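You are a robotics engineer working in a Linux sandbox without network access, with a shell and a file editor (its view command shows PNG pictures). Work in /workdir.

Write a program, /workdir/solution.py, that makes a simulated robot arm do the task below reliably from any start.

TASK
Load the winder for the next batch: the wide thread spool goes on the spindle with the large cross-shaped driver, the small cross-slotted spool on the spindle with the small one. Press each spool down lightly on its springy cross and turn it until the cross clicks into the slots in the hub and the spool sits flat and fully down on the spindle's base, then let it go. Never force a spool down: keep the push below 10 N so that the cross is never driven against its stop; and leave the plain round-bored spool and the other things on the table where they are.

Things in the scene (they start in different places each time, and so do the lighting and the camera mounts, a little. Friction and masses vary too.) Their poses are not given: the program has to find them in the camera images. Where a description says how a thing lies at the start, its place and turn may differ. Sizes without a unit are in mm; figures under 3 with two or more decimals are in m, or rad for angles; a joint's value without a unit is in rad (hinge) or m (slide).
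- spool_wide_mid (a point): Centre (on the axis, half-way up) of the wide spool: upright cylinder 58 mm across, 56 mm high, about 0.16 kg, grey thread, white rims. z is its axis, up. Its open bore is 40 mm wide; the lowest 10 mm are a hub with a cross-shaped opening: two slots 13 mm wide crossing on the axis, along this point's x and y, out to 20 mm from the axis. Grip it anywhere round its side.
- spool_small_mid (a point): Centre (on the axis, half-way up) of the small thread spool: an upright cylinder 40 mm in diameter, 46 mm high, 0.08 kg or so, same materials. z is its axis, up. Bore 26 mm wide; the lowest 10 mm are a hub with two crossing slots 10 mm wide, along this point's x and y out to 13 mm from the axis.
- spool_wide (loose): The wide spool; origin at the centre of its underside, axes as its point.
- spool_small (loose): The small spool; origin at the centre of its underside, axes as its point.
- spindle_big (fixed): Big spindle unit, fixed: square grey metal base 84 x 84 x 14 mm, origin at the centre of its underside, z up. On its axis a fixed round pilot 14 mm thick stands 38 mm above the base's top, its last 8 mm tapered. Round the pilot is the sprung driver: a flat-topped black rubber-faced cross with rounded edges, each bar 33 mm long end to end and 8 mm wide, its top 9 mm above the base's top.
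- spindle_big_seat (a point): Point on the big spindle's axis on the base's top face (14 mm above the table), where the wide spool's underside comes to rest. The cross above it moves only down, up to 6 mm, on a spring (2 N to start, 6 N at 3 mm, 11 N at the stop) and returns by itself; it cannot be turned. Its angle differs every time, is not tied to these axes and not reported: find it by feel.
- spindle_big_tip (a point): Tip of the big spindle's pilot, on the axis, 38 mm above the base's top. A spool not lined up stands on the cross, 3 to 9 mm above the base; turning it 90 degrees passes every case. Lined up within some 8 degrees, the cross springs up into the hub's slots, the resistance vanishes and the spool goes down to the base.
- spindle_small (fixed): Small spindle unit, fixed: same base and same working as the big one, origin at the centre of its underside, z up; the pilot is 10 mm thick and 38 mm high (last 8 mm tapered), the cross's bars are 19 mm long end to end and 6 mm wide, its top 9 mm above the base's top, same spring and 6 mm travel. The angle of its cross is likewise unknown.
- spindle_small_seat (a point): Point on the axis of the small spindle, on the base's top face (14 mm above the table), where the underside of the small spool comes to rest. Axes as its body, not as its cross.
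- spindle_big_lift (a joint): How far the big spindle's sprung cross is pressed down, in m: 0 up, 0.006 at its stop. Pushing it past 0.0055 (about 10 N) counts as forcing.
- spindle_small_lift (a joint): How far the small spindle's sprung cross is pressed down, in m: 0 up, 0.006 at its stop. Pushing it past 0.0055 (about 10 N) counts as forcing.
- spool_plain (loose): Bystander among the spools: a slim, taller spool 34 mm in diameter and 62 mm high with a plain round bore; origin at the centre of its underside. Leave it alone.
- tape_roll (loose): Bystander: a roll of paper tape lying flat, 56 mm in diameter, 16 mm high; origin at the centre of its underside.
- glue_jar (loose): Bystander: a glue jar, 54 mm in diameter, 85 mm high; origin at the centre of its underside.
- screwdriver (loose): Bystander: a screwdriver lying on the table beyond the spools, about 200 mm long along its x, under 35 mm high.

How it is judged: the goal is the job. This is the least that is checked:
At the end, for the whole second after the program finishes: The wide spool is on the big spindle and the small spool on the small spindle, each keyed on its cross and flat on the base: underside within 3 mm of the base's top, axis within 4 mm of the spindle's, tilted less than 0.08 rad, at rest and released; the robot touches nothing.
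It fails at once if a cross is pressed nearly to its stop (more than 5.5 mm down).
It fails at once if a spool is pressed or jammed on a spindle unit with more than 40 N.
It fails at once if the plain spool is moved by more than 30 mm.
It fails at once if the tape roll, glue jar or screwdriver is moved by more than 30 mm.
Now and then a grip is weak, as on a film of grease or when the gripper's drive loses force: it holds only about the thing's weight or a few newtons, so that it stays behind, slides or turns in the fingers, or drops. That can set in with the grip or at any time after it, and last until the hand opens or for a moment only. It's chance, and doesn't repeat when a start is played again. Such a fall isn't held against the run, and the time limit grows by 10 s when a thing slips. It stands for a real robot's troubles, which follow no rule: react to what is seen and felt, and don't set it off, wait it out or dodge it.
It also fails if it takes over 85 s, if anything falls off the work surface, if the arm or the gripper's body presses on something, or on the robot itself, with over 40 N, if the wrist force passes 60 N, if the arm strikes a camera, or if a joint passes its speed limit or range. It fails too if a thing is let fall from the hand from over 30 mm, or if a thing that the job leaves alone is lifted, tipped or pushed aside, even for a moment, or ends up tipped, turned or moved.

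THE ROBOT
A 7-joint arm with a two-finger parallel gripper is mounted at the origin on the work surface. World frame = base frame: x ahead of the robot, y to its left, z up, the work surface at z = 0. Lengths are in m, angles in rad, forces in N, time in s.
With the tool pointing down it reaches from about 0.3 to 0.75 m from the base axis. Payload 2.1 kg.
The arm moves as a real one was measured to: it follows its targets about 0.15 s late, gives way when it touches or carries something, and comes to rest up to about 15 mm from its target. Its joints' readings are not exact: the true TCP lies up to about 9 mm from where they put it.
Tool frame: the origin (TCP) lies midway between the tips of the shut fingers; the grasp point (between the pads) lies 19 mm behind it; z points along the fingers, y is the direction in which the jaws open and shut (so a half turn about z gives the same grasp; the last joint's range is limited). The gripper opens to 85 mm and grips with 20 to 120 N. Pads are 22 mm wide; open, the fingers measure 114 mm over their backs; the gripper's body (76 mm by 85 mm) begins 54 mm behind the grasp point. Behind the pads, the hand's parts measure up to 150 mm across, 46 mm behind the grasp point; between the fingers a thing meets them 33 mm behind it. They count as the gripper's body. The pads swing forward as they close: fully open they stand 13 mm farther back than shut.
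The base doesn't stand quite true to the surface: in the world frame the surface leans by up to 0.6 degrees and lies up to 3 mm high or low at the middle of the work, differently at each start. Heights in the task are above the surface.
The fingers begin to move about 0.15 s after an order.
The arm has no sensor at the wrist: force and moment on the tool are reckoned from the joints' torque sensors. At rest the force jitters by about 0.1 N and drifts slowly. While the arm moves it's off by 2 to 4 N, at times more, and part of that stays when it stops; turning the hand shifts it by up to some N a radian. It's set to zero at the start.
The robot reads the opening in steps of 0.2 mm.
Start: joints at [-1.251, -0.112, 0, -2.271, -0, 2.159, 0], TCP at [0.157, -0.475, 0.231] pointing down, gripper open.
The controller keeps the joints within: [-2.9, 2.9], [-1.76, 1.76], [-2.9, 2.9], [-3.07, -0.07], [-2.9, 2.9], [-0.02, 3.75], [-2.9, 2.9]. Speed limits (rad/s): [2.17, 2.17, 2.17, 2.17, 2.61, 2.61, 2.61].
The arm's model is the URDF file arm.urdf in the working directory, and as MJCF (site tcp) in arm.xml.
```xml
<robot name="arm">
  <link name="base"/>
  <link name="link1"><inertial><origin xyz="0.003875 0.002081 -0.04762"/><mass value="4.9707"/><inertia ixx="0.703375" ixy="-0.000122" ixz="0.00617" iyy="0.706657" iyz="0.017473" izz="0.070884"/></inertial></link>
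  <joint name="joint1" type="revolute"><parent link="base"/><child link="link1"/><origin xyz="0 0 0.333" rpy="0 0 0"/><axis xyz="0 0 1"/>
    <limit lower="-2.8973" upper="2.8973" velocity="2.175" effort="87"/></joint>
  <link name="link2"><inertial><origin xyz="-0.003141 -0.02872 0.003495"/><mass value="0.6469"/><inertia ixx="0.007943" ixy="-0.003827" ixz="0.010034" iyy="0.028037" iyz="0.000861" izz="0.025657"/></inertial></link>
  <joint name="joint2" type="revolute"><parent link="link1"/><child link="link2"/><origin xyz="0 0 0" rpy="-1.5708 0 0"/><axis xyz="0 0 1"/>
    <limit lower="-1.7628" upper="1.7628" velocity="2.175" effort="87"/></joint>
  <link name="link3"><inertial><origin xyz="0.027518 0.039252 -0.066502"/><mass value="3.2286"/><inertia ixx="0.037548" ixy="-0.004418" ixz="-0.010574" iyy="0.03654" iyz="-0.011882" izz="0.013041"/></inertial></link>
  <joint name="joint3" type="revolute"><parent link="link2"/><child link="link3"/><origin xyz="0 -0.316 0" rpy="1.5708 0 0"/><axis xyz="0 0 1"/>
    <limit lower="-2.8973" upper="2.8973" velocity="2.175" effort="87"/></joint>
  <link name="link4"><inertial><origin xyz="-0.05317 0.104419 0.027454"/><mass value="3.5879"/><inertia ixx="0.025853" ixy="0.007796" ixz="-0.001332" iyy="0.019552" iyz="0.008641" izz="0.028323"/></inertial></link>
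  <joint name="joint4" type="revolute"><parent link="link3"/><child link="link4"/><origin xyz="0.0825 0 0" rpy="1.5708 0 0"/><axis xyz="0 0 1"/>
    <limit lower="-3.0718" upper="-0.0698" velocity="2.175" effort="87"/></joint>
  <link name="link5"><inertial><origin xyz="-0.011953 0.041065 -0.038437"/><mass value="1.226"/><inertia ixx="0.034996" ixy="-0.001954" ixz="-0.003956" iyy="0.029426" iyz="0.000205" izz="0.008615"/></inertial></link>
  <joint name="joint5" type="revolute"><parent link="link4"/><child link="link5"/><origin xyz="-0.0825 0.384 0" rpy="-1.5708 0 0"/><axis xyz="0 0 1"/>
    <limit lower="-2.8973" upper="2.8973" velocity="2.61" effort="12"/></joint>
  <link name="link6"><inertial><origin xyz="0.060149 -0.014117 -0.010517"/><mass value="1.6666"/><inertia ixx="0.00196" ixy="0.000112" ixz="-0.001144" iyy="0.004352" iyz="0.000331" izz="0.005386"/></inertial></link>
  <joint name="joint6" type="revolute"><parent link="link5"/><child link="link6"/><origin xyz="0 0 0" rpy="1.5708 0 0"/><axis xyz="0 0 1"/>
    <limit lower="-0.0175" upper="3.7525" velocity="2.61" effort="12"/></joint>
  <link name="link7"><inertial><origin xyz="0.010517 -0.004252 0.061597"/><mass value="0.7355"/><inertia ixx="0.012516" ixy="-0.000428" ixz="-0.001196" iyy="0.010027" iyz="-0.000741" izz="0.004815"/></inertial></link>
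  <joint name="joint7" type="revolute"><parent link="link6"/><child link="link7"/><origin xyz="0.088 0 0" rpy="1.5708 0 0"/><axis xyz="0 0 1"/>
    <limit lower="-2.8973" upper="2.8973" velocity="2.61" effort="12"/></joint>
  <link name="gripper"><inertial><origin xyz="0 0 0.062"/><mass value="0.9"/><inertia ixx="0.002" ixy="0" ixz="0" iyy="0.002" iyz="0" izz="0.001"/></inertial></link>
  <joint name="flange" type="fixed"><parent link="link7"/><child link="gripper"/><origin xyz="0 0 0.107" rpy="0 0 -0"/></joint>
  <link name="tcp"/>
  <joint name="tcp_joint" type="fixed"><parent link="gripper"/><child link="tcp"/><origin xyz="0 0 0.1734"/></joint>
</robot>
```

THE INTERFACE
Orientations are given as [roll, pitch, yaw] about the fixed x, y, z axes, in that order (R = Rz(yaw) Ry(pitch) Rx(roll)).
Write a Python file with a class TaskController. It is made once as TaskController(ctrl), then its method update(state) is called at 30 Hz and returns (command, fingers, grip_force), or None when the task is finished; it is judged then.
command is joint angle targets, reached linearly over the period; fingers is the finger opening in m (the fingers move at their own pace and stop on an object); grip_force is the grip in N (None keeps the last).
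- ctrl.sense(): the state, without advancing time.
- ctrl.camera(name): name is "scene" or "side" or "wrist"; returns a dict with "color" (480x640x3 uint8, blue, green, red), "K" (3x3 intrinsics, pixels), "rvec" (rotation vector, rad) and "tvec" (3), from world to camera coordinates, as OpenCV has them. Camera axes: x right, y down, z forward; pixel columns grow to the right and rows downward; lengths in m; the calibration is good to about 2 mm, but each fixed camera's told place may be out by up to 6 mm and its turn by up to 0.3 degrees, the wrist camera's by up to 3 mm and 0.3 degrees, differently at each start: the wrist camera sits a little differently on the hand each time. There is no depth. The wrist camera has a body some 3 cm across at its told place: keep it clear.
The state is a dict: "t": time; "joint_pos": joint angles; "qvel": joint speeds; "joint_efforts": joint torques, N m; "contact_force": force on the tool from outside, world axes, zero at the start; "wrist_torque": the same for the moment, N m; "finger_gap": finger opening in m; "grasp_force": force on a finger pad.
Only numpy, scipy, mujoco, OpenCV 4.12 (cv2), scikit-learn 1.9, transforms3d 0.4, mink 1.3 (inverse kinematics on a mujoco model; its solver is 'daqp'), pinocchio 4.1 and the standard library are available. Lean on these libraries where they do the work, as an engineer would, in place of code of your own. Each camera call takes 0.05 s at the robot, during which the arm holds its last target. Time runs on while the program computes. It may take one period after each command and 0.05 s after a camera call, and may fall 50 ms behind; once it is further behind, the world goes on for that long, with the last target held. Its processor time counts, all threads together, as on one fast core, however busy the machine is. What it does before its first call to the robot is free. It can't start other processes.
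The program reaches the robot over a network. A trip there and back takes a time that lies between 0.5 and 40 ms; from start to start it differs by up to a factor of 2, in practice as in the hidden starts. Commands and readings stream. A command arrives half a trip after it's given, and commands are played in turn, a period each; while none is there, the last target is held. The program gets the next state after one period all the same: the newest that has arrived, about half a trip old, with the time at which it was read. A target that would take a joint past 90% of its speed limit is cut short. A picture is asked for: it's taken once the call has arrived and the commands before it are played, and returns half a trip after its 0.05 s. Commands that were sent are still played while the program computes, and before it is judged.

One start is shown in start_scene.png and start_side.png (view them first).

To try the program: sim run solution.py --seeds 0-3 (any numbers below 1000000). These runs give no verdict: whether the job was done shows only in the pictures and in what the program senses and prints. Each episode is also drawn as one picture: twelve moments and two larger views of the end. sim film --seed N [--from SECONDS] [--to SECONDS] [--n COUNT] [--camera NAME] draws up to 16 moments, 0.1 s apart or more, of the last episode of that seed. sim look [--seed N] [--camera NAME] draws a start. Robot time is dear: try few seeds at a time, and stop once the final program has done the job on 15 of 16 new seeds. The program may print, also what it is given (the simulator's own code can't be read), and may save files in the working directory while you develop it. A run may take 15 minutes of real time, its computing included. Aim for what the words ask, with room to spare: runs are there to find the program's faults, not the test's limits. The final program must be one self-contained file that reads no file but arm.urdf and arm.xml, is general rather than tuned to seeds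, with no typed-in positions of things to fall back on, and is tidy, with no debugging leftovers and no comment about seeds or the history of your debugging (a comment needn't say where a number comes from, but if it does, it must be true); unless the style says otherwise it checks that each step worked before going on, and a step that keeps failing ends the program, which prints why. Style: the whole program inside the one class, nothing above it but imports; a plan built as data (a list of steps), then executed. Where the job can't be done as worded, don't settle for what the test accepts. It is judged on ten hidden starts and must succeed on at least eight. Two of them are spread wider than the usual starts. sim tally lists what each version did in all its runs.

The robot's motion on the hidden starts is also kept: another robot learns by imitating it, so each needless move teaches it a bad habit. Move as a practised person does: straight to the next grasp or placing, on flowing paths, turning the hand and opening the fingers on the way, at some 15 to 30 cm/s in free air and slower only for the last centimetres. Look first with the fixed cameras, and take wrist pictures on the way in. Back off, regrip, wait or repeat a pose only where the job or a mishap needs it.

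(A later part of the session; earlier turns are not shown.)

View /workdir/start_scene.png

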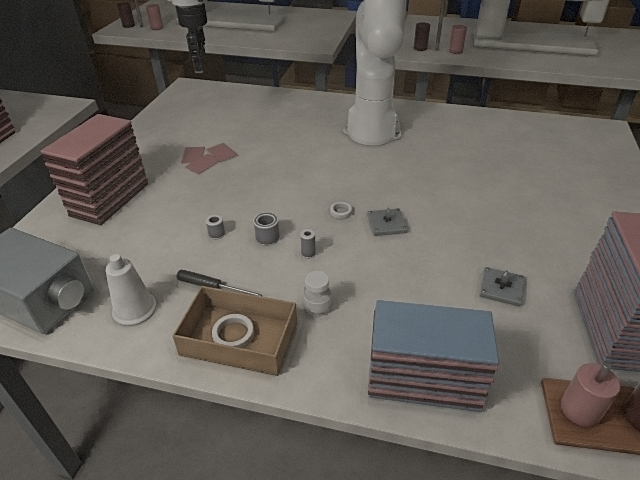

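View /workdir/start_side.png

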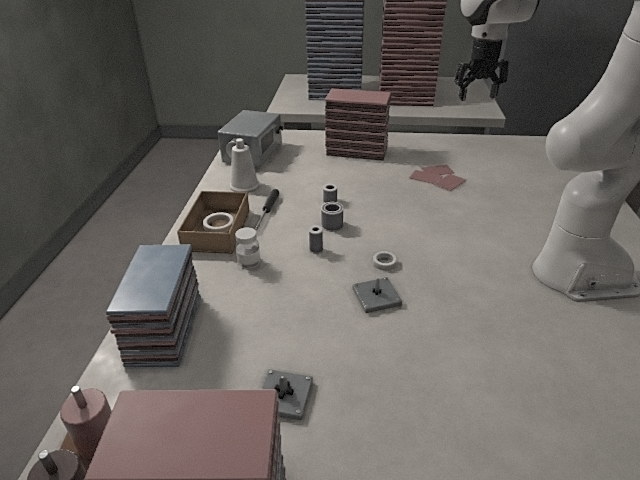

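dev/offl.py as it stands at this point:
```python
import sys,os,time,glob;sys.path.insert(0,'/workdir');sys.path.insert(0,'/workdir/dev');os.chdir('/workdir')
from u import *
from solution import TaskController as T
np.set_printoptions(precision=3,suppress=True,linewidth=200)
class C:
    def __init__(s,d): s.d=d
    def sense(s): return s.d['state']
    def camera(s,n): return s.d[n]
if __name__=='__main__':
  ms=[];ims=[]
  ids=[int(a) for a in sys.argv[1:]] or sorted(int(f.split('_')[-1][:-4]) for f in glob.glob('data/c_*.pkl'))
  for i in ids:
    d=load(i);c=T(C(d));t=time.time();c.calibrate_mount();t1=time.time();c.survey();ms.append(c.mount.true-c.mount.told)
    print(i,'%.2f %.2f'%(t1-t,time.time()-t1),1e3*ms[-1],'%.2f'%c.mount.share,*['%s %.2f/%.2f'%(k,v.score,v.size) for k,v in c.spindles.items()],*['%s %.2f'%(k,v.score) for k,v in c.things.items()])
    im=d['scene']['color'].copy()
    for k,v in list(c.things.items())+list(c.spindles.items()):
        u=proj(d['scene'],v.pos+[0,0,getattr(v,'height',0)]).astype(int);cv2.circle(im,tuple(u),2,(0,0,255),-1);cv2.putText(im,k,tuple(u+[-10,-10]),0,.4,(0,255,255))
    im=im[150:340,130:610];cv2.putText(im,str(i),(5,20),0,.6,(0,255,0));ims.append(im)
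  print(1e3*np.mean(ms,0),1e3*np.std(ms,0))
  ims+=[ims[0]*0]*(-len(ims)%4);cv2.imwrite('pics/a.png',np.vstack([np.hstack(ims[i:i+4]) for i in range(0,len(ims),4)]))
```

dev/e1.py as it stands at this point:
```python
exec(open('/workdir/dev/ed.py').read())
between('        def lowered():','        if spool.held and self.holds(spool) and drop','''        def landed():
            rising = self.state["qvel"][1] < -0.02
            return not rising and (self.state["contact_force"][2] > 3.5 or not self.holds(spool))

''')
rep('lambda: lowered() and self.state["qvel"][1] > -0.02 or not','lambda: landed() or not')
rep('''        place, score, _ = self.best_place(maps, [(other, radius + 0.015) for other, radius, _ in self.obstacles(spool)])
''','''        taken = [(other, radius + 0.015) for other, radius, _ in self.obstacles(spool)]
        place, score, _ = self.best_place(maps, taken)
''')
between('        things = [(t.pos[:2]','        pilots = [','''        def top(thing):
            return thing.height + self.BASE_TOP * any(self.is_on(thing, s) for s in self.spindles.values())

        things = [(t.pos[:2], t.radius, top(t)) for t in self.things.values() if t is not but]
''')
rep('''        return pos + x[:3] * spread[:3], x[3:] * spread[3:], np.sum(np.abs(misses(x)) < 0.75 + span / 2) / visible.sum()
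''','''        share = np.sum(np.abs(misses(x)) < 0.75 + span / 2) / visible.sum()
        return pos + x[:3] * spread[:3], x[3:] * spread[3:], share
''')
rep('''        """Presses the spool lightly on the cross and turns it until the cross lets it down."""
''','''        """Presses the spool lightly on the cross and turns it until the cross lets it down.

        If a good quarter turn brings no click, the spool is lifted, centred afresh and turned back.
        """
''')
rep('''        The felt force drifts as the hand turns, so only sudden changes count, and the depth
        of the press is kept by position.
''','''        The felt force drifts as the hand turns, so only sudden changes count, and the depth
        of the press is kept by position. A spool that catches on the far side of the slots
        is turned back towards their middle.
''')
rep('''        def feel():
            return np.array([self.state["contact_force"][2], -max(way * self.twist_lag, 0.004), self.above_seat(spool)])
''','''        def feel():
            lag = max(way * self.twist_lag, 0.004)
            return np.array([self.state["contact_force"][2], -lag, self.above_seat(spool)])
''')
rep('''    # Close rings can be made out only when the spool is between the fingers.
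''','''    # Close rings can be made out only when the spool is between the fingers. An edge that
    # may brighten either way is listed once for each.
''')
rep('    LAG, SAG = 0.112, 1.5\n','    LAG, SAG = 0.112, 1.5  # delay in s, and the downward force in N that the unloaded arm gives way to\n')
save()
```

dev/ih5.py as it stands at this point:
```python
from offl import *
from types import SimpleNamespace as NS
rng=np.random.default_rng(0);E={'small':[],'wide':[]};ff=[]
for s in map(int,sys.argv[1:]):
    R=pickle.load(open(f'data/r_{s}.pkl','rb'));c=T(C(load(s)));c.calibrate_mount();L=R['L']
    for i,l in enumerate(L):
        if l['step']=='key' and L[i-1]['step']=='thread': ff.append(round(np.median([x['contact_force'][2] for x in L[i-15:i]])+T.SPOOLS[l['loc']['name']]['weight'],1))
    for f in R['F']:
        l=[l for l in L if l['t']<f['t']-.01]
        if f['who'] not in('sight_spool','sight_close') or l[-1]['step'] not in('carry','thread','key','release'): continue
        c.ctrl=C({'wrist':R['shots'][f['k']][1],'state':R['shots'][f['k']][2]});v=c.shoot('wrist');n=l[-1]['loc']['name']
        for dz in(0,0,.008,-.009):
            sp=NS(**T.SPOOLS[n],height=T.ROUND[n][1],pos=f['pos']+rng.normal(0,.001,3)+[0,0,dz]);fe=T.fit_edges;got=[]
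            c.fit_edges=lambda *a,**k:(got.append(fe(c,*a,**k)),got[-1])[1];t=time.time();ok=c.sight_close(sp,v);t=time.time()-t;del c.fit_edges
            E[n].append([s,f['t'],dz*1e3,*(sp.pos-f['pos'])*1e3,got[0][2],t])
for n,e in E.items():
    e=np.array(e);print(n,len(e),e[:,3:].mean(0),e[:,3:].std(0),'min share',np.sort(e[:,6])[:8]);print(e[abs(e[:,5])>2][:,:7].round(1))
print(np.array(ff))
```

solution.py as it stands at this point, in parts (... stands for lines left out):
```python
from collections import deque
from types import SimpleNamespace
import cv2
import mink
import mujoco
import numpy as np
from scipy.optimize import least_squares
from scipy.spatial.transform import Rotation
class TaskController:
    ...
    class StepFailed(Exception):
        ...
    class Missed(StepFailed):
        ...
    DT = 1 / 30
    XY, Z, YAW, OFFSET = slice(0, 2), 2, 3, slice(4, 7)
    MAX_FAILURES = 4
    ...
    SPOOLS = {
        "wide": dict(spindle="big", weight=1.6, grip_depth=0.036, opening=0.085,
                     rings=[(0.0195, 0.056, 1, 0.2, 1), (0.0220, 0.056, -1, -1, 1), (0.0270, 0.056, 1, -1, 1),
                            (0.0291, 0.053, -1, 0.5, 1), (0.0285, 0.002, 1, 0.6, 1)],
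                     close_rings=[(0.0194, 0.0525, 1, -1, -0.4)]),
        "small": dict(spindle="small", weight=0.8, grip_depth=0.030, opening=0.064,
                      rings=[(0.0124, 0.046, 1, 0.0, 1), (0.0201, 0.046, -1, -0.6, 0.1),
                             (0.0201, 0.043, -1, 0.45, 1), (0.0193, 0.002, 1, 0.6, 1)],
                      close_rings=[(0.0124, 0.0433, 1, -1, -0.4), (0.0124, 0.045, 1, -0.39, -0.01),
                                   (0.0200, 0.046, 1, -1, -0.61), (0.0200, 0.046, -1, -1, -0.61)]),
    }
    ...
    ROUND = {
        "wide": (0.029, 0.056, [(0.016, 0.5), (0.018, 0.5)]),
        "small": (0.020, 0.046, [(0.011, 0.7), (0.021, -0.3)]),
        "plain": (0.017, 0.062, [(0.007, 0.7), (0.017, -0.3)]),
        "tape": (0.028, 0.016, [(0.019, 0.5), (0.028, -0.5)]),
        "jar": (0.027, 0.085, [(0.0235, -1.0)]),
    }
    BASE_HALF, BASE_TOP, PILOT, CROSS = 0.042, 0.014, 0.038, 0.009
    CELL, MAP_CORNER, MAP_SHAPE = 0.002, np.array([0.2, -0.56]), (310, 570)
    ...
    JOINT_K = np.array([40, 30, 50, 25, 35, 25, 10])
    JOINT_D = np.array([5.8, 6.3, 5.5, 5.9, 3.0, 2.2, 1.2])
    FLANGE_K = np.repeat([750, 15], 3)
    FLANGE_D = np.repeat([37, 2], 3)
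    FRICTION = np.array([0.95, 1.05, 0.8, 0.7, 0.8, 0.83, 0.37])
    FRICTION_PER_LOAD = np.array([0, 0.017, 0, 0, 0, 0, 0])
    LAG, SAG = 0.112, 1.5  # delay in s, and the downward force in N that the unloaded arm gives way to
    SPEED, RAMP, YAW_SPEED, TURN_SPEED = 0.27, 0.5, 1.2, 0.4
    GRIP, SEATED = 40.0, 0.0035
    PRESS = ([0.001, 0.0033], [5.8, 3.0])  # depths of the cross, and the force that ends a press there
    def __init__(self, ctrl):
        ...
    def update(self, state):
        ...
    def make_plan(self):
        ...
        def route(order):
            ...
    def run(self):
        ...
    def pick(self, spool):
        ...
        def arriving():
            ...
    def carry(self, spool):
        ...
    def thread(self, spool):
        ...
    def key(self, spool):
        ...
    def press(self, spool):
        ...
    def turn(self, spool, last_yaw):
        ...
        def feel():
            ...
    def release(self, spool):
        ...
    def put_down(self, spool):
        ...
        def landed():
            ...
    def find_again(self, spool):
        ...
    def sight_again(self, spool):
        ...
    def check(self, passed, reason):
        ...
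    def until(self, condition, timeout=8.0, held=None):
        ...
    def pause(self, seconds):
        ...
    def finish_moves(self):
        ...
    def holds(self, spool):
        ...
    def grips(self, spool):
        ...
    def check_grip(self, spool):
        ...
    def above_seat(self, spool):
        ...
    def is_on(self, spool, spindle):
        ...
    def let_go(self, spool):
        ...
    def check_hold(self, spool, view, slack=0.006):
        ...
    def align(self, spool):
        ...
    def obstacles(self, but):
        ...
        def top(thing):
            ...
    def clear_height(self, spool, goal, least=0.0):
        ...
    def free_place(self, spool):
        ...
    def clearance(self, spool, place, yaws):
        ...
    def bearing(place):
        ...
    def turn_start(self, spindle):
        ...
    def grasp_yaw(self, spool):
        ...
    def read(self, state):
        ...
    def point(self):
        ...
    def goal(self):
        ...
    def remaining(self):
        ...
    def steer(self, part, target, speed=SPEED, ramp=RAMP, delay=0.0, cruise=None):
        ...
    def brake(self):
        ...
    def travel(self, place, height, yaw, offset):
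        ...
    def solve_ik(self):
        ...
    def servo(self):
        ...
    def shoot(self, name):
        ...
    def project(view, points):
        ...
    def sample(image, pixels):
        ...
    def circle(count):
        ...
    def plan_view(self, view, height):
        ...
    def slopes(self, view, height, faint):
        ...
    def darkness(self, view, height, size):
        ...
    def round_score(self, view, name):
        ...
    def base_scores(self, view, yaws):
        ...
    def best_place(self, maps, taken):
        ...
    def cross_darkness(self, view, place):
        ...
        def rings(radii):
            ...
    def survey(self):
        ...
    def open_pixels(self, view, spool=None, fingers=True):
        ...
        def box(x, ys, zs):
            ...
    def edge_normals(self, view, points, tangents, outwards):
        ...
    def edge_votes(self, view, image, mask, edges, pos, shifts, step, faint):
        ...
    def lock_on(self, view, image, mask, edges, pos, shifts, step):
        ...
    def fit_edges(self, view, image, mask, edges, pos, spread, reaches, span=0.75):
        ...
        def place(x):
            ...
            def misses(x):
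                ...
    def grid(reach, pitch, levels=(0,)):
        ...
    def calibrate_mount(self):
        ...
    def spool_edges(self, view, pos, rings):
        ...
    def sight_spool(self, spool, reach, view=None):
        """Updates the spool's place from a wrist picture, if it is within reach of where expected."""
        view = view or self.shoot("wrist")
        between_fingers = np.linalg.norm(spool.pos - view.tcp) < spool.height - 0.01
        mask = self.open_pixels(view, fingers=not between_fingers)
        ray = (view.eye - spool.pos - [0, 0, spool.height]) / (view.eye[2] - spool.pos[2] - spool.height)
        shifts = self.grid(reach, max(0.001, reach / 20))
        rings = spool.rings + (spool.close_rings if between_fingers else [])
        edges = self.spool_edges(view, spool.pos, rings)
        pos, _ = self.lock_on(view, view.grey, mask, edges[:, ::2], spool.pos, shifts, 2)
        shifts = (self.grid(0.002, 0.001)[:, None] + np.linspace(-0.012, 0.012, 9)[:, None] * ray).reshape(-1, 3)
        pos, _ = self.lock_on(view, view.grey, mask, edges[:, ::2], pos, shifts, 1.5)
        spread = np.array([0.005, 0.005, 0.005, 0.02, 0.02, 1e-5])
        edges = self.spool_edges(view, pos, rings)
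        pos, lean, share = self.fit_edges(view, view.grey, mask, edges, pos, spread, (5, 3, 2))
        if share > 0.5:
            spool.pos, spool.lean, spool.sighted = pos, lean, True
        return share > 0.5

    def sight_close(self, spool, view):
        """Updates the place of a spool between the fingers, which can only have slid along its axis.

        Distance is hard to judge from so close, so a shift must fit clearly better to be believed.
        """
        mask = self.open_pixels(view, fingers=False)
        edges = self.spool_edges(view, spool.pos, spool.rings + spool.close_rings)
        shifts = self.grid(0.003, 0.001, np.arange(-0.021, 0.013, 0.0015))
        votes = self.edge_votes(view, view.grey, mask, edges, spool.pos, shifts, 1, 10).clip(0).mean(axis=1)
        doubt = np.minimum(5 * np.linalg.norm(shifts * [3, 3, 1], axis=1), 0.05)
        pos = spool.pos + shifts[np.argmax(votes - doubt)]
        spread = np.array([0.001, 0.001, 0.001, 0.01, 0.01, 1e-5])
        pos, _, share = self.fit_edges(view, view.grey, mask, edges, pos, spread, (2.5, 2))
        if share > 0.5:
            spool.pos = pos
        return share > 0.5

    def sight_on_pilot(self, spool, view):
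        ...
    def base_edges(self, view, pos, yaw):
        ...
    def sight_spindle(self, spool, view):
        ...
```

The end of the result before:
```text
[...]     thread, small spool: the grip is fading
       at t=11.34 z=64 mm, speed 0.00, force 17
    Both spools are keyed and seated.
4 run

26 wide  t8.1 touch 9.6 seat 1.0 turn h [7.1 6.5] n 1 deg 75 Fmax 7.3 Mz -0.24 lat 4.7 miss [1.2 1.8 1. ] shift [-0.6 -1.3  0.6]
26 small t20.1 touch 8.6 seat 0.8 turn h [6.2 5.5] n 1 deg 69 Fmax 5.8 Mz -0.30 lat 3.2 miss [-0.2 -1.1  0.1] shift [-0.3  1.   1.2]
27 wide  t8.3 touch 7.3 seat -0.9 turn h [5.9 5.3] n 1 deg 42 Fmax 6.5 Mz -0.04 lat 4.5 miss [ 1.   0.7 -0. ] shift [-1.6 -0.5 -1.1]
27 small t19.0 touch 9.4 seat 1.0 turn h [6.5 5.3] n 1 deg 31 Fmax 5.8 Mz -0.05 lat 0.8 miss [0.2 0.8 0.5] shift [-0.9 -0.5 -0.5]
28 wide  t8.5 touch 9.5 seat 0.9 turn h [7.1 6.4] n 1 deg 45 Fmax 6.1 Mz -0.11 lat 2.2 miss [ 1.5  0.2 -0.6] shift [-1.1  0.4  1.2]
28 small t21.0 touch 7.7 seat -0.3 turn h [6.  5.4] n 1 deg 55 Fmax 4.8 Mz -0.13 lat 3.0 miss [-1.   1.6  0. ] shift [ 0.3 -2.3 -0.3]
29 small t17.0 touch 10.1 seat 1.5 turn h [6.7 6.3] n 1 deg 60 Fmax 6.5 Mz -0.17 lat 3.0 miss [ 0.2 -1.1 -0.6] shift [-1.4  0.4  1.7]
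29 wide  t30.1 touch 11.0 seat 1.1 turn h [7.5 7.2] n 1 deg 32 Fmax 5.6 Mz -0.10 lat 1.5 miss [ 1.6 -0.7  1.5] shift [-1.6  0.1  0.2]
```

```bash
cd /workdir; python dev/show.py 29 4 17
```

View /workdir/pics/b.png

View /workdir/pics/a.png

```text
4.09 carry small | 6.98 put_down small | 8.72 find_again small | 8.88 pick small | 9.48 carry small | 10.78 thread small | 11.34 put_down small | 13.01 find_again small | 13.10 pick small | 13.67 carry small | 14.96 thread small | 16.96 key small | 
4.09 sight_close    [ 465.1 -350.2   16.2] [-11.   6.  -0.] 0.71 [ 0.6 -0.1 15.4]
6.62 sight_close    [560.2 221.4  90.2] [-9. 15.  0.] 0.66 [ 0.6  0.4 15.7]
6.66 sight_spindle  [572.3 289.7  13.9] [-1.  1. 39.] 0.47 [ -4.6 -68.6  92.1]
6.98 sight_close    [570.5 283.9  94.6] [-7.  0. -0.] 0.49 [-1.4  0.8  9.6]
8.88 sight_spool    [482.9 340.   -0.7] [ -8. -13.  -0.] 0.75 [ 0.4  1.8 19.2]
9.91 sight_close    [482.9 340.6   8.6] [ -4. -11.  -0.] 0.66 [-0.5  0.1 17.8]
10.34 sight_close    [502.3 327.1  71.5] [-4. -7. -0.] 0.65 [-0.7  0.2 17.9]
10.38 sight_spindle  [573.7 290.7  14. ] [0. 0. 0.] 0.00 [78.3 12.9 75.6]
10.74 sight_close    [565.5 298.6  76.7] [ -3. -11.   0.] 0.66 [-0.6  0.1 17.6]
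10.78 sight_spindle  [575.1 288.   14.1] [-1. -0. 37.] 0.75 [11.9  7.5 80.2]
13.10 sight_spool    [530.7 199.   -0.1] [-13. -10.  -0.] 0.71 [-0.4 -0.4 19.4]
14.10 sight_close    [532.4 199.2  11. ] [-6. -9. -0.] 0.66 [ 0.2  0.1 15.7]
14.53 sight_close    [539.5 220.9  74. ] [-9. -8. -0.] 0.64 [ 0.   0.3 15.3]
14.56 sight_spindle  [572.1 290.5  14.1] [ 0.  1. -7.] 0.39 [  9.4 -75.7  75.5]
14.93 sight_close    [574.7 282.6  75.8] [-8. -8. -0.] 0.65 [ 0.2  0.1 15.6]
14.96 sight_spindle  [573.8 288.5  14. ] [-0. -1. -5.] 0.63 [-2.5 -5.1 77.4]
16.02 sight_close    [572.6 288.7  45.9] [-8. -9. -0.] 0.71 [ 0.2  0.1 15.3]
16.06 sight_spindle  [573.3 288.3  12.2] [ -0.  -0. -10.] 0.80 [ 1.   0.3 49. ]
```

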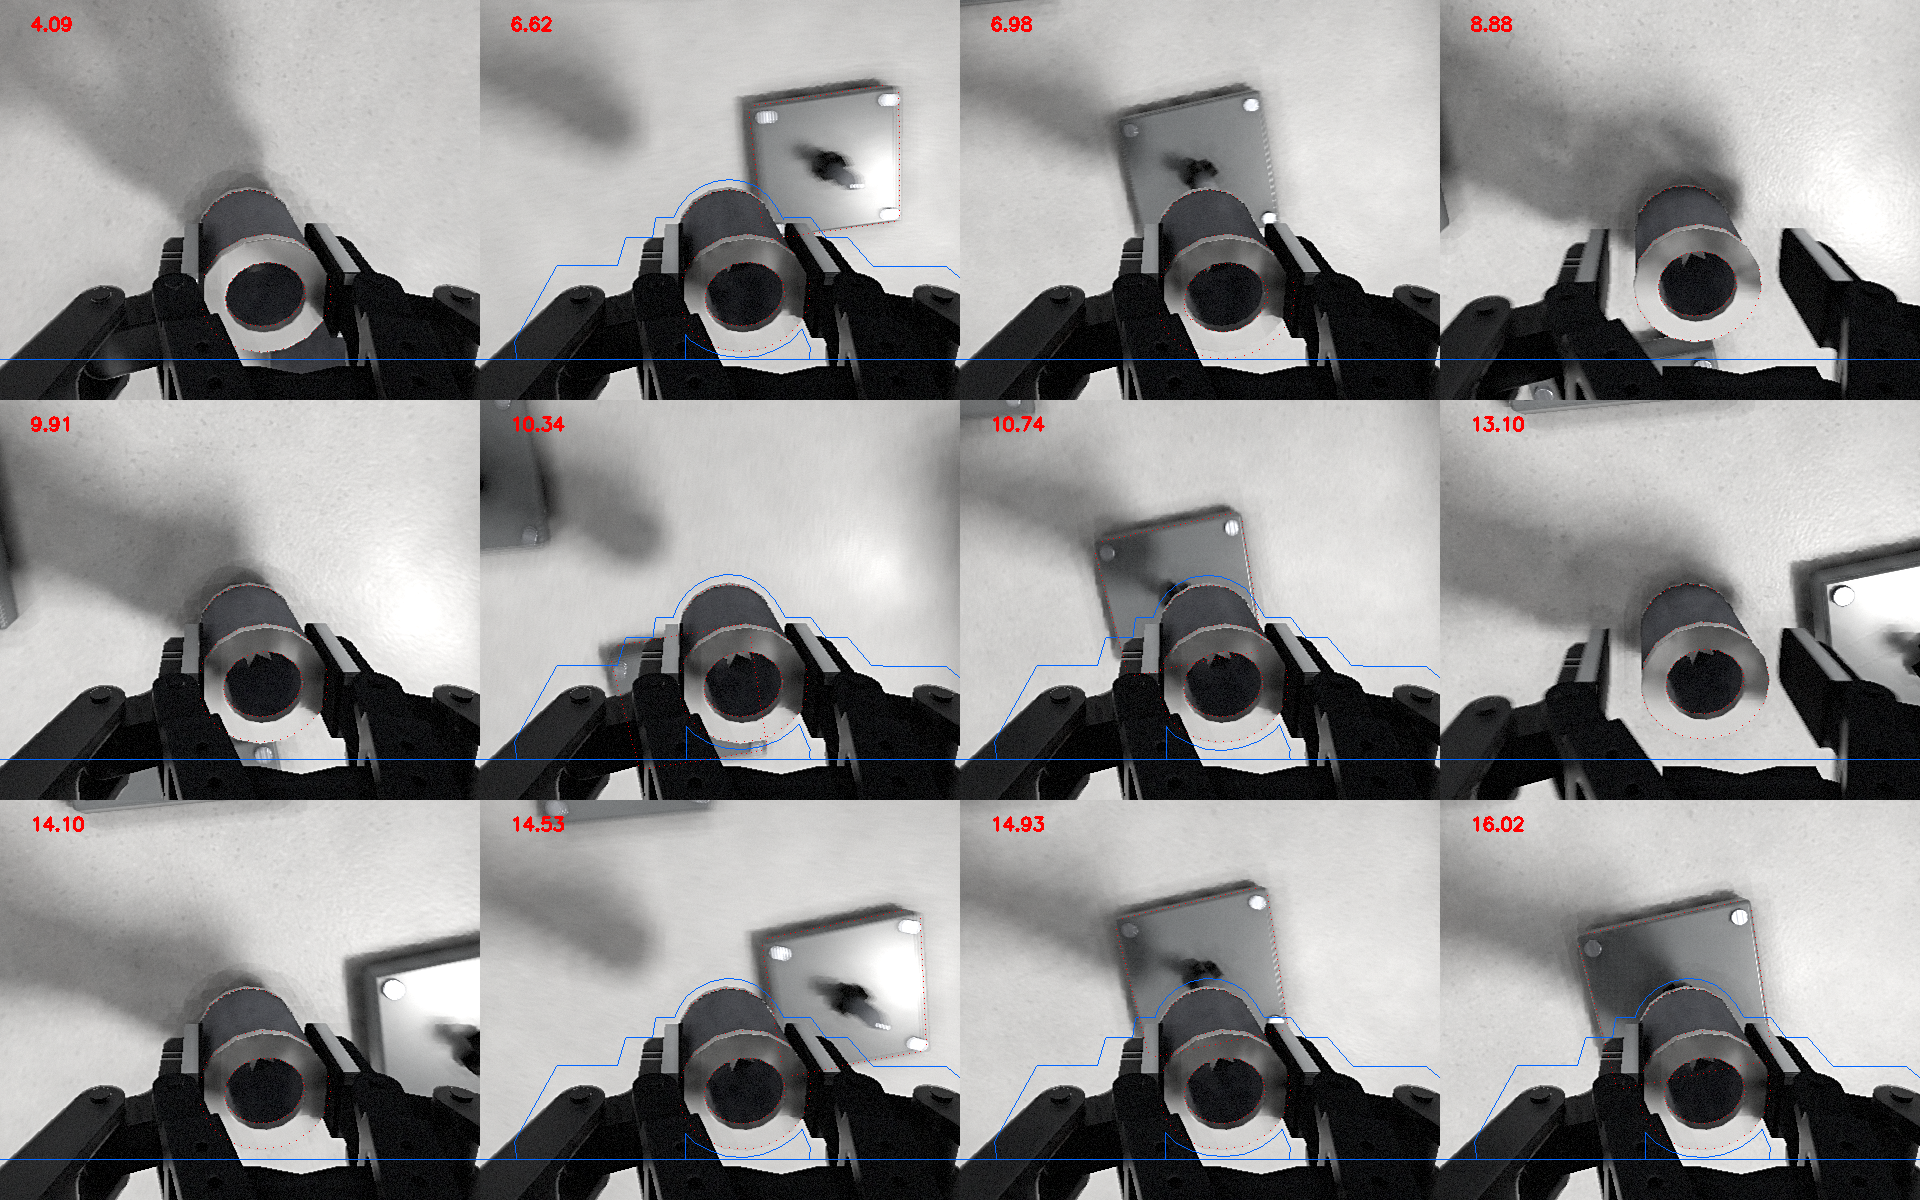

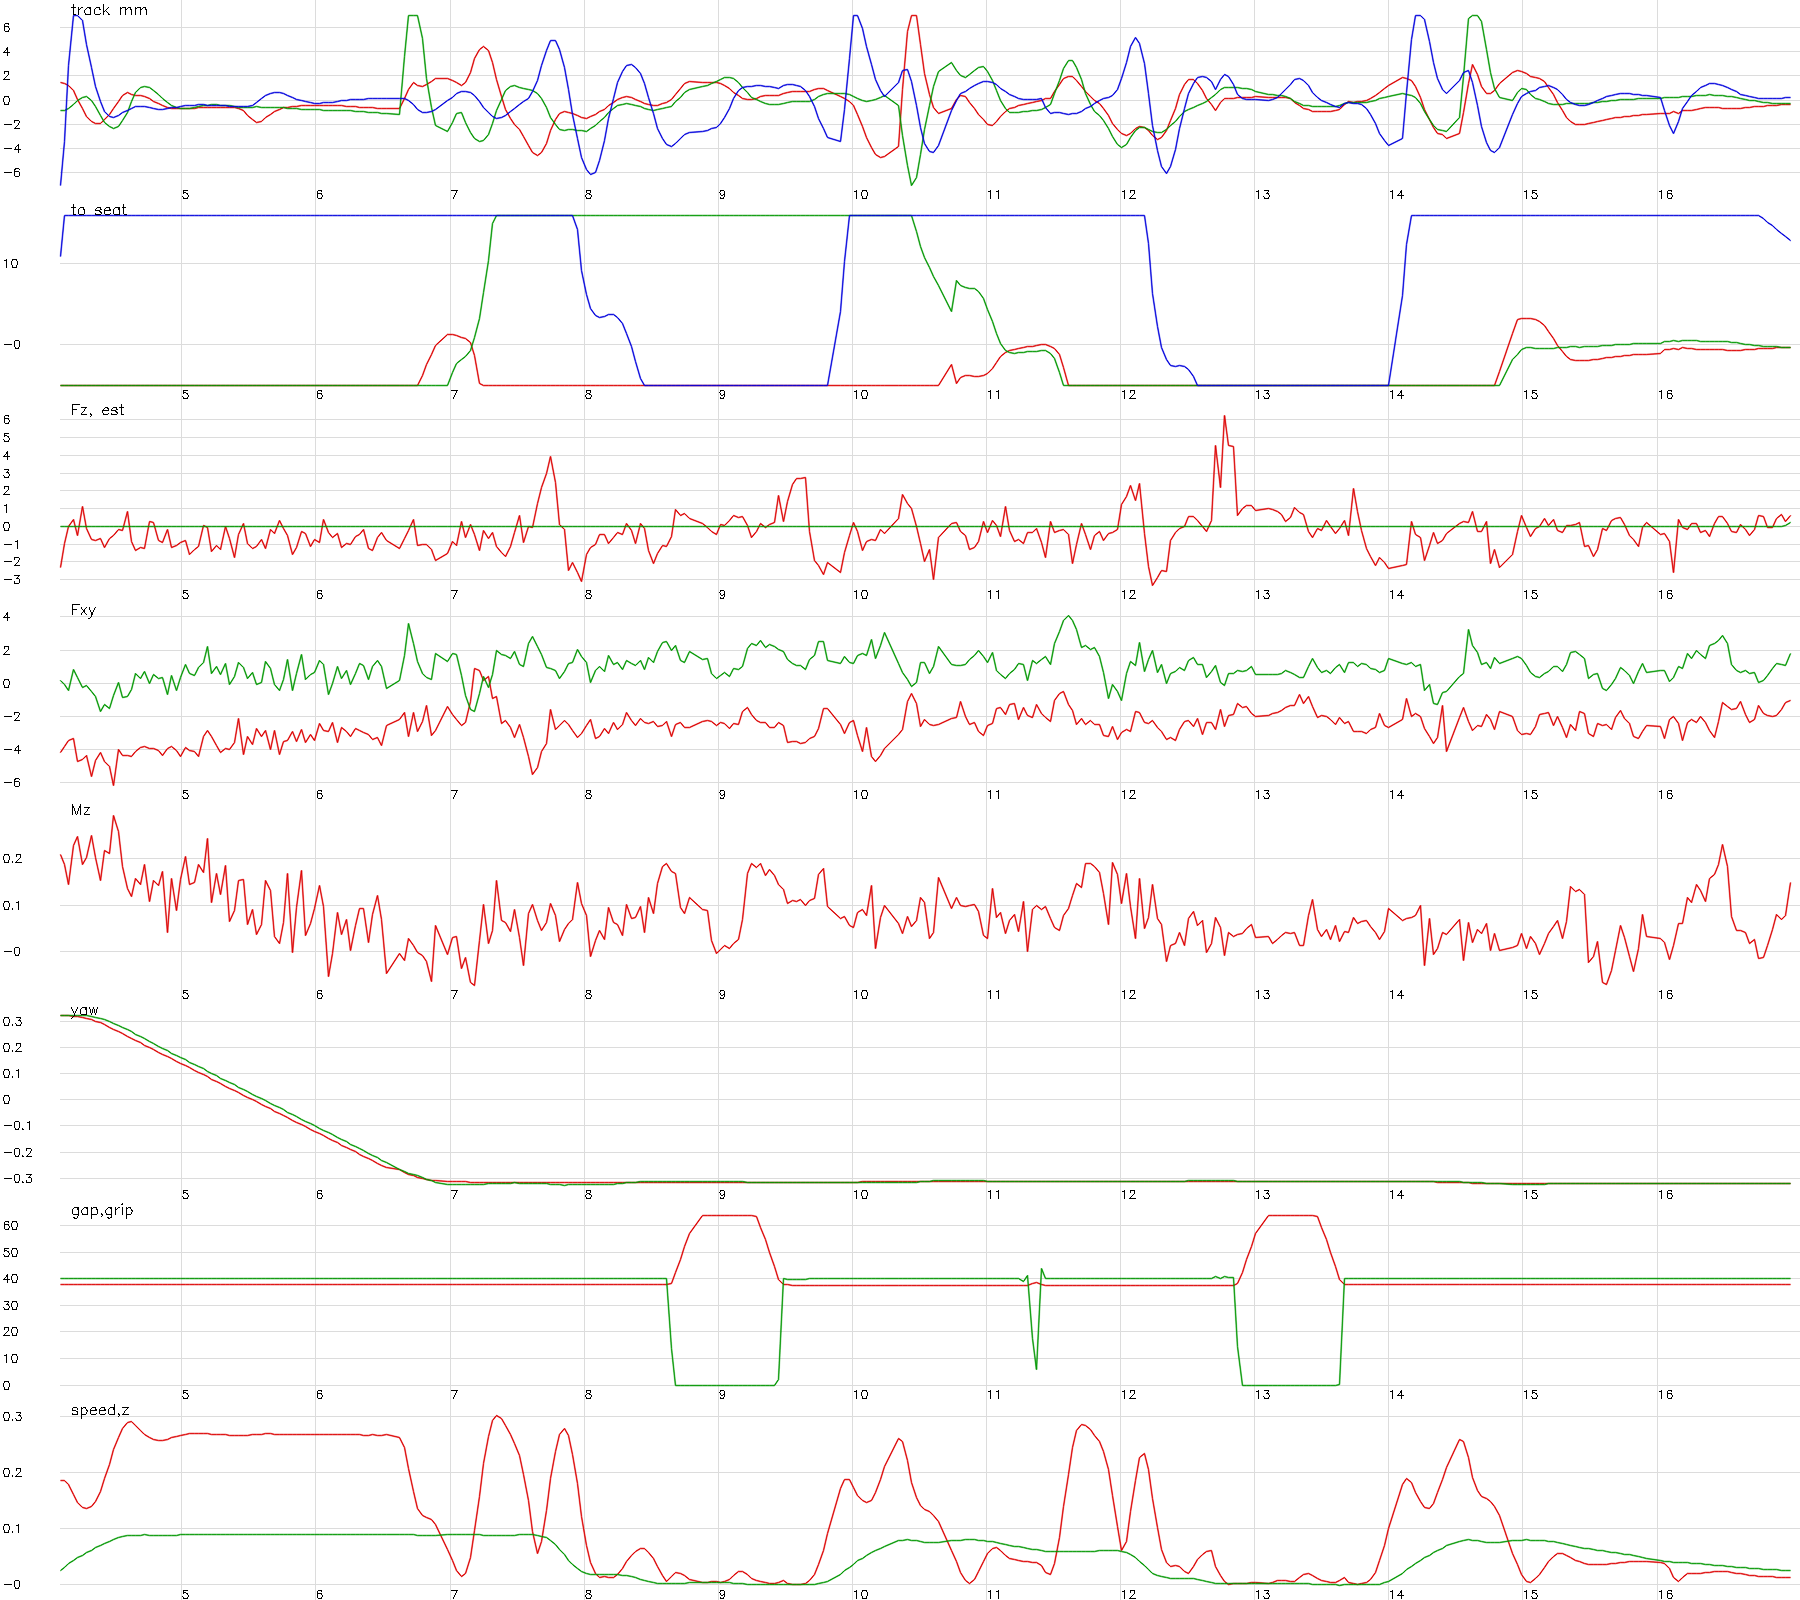

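```bash
cd /workdir; cat > dev/e1.py <<'EOF'
exec(open('/workdir/dev/ed.py').read())
between('        doubt = np.minimum','        if share > 0.5:\n            spool.pos = pos','''        spread = np.array([0.001, 0.001, 0.001, 0.01, 0.01, 1e-5])
        starts = spool.pos, spool.pos + shifts[votes.argmax()]
        fits = [self.fit_edges(view, view.grey, mask, edges, start, spread, (3, 2)) for start in starts]
        pos, _, share = max(fits, key=lambda fit: fit[2] - min(10 * np.linalg.norm(fit[0] - spool.pos), 0.06))
''')
save()
EOF
python dev/e1.py; cd dev; sed -i 's/got\[0\]\[2\],t\]/max(g[2] for g in got),t]/' ih5.py; python ih5.py $(seq 7 29) | head -40;  python - <<'EOF'
from offl import *
R=pickle.load(open('data/r_29.pkl','rb'));c=T(C(load(29)));c.calibrate_mount()
ims=[]
for f in R['F']:
    if f['who']=='sight_spindle' and f['share']>0:
        c.ctrl=C({'wrist':R['shots'][f['k']][1],'state':R['shots'][f['k']][2]});v=c.shoot('wrist');I=cv2.cvtColor(np.uint8(np.clip(v.blue*3.5+100,0,255)),cv2.COLOR_GRAY2BGR)
        I2=R['shots'][f['k']][1]['color'].copy();print(f['t'],f['share'],f['pos'])
        for u in c.project(v,f['pts']).round().astype(int): cv2.circle(I,tuple(u),0,(0,0,255),-1)
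        ims.append(np.vstack([I[100:400,220:560],I2[100:400,220:560]]))
cv2.imwrite('pics/a.png',np.vstack([np.hstack(ims[:5]),np.hstack(ims[5:10])]))
EOF
```

View /workdir/pics/a.png

```text
small 588 [ 0.012  0.077 -0.084  0.728  0.017] [0.291 0.141 0.812 0.051 0.002] min share [0.58  0.59  0.613 0.615 0.622 0.622 0.624 0.624]
[[21.  14.2  0.  -1.9 -0.3  6.2  0.6]
 [21.  16.6  0.   1.4  0.3 -5.2  0.7]
 [21.  16.6  0.   1.3  0.3 -5.2  0.8]
 [21.  16.6  8.   1.7  0.4 -5.8  0.7]
 [21.  16.6 -9.   1.6  0.3 -5.7  0.7]
 [29.   7.   0.   1.9 -0.3 -5.7  0.7]
 [29.   7.   0.   2.5  0.  -6.7  0.7]
 [29.   7.   8.   2.  -0.1 -6.   0.7]
 [29.   7.  -9.   2.2 -0.2 -6.3  0.7]]
wide 552 [-0.035  0.079 -0.017  0.864  0.02 ] [0.167 0.172 0.172 0.042 0.002] min share [0.605 0.757 0.762 0.764 0.772 0.776 0.776 0.778]
[]
[ 0.5  1.   0.7  0.5 -1.1 -0.8 -0.7  0.6  1.3 -0.1  1.   0.1  0.6  0.6 -0.9 -0.4  1.9  2.1  0.4  2.2  0.5  1.1  1.7  0.7 -1.  -0.2  0.7  1.7  0.6  0.9  1.   1.   0.4  0.6  1.   0.5  1.7  2.   0.2
 -0.2  1.2  0.6  1.   1.1  0.9 -0.1]
6.6583 0.4675324675324675 [0.572 0.29  0.014]
10.775 0.75 [0.575 0.288 0.014]
14.5583 0.391304347826087 [0.572 0.291 0.014]
14.9583 0.6349206349206349 [0.574 0.289 0.014]
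16.0583 0.8035714285714286 [0.573 0.288 0.012]
21.425 0.8596491228070176 [0.572 0.289 0.014]
27.8083 0.5903614457831325 [0.398 0.218 0.014]
28.175 0.875 [0.401 0.217 0.011]
29.275 0.8653846153846154 [0.401 0.217 0.012]
33.2333 0.9152542372881356 [0.399 0.217 0.012]
```

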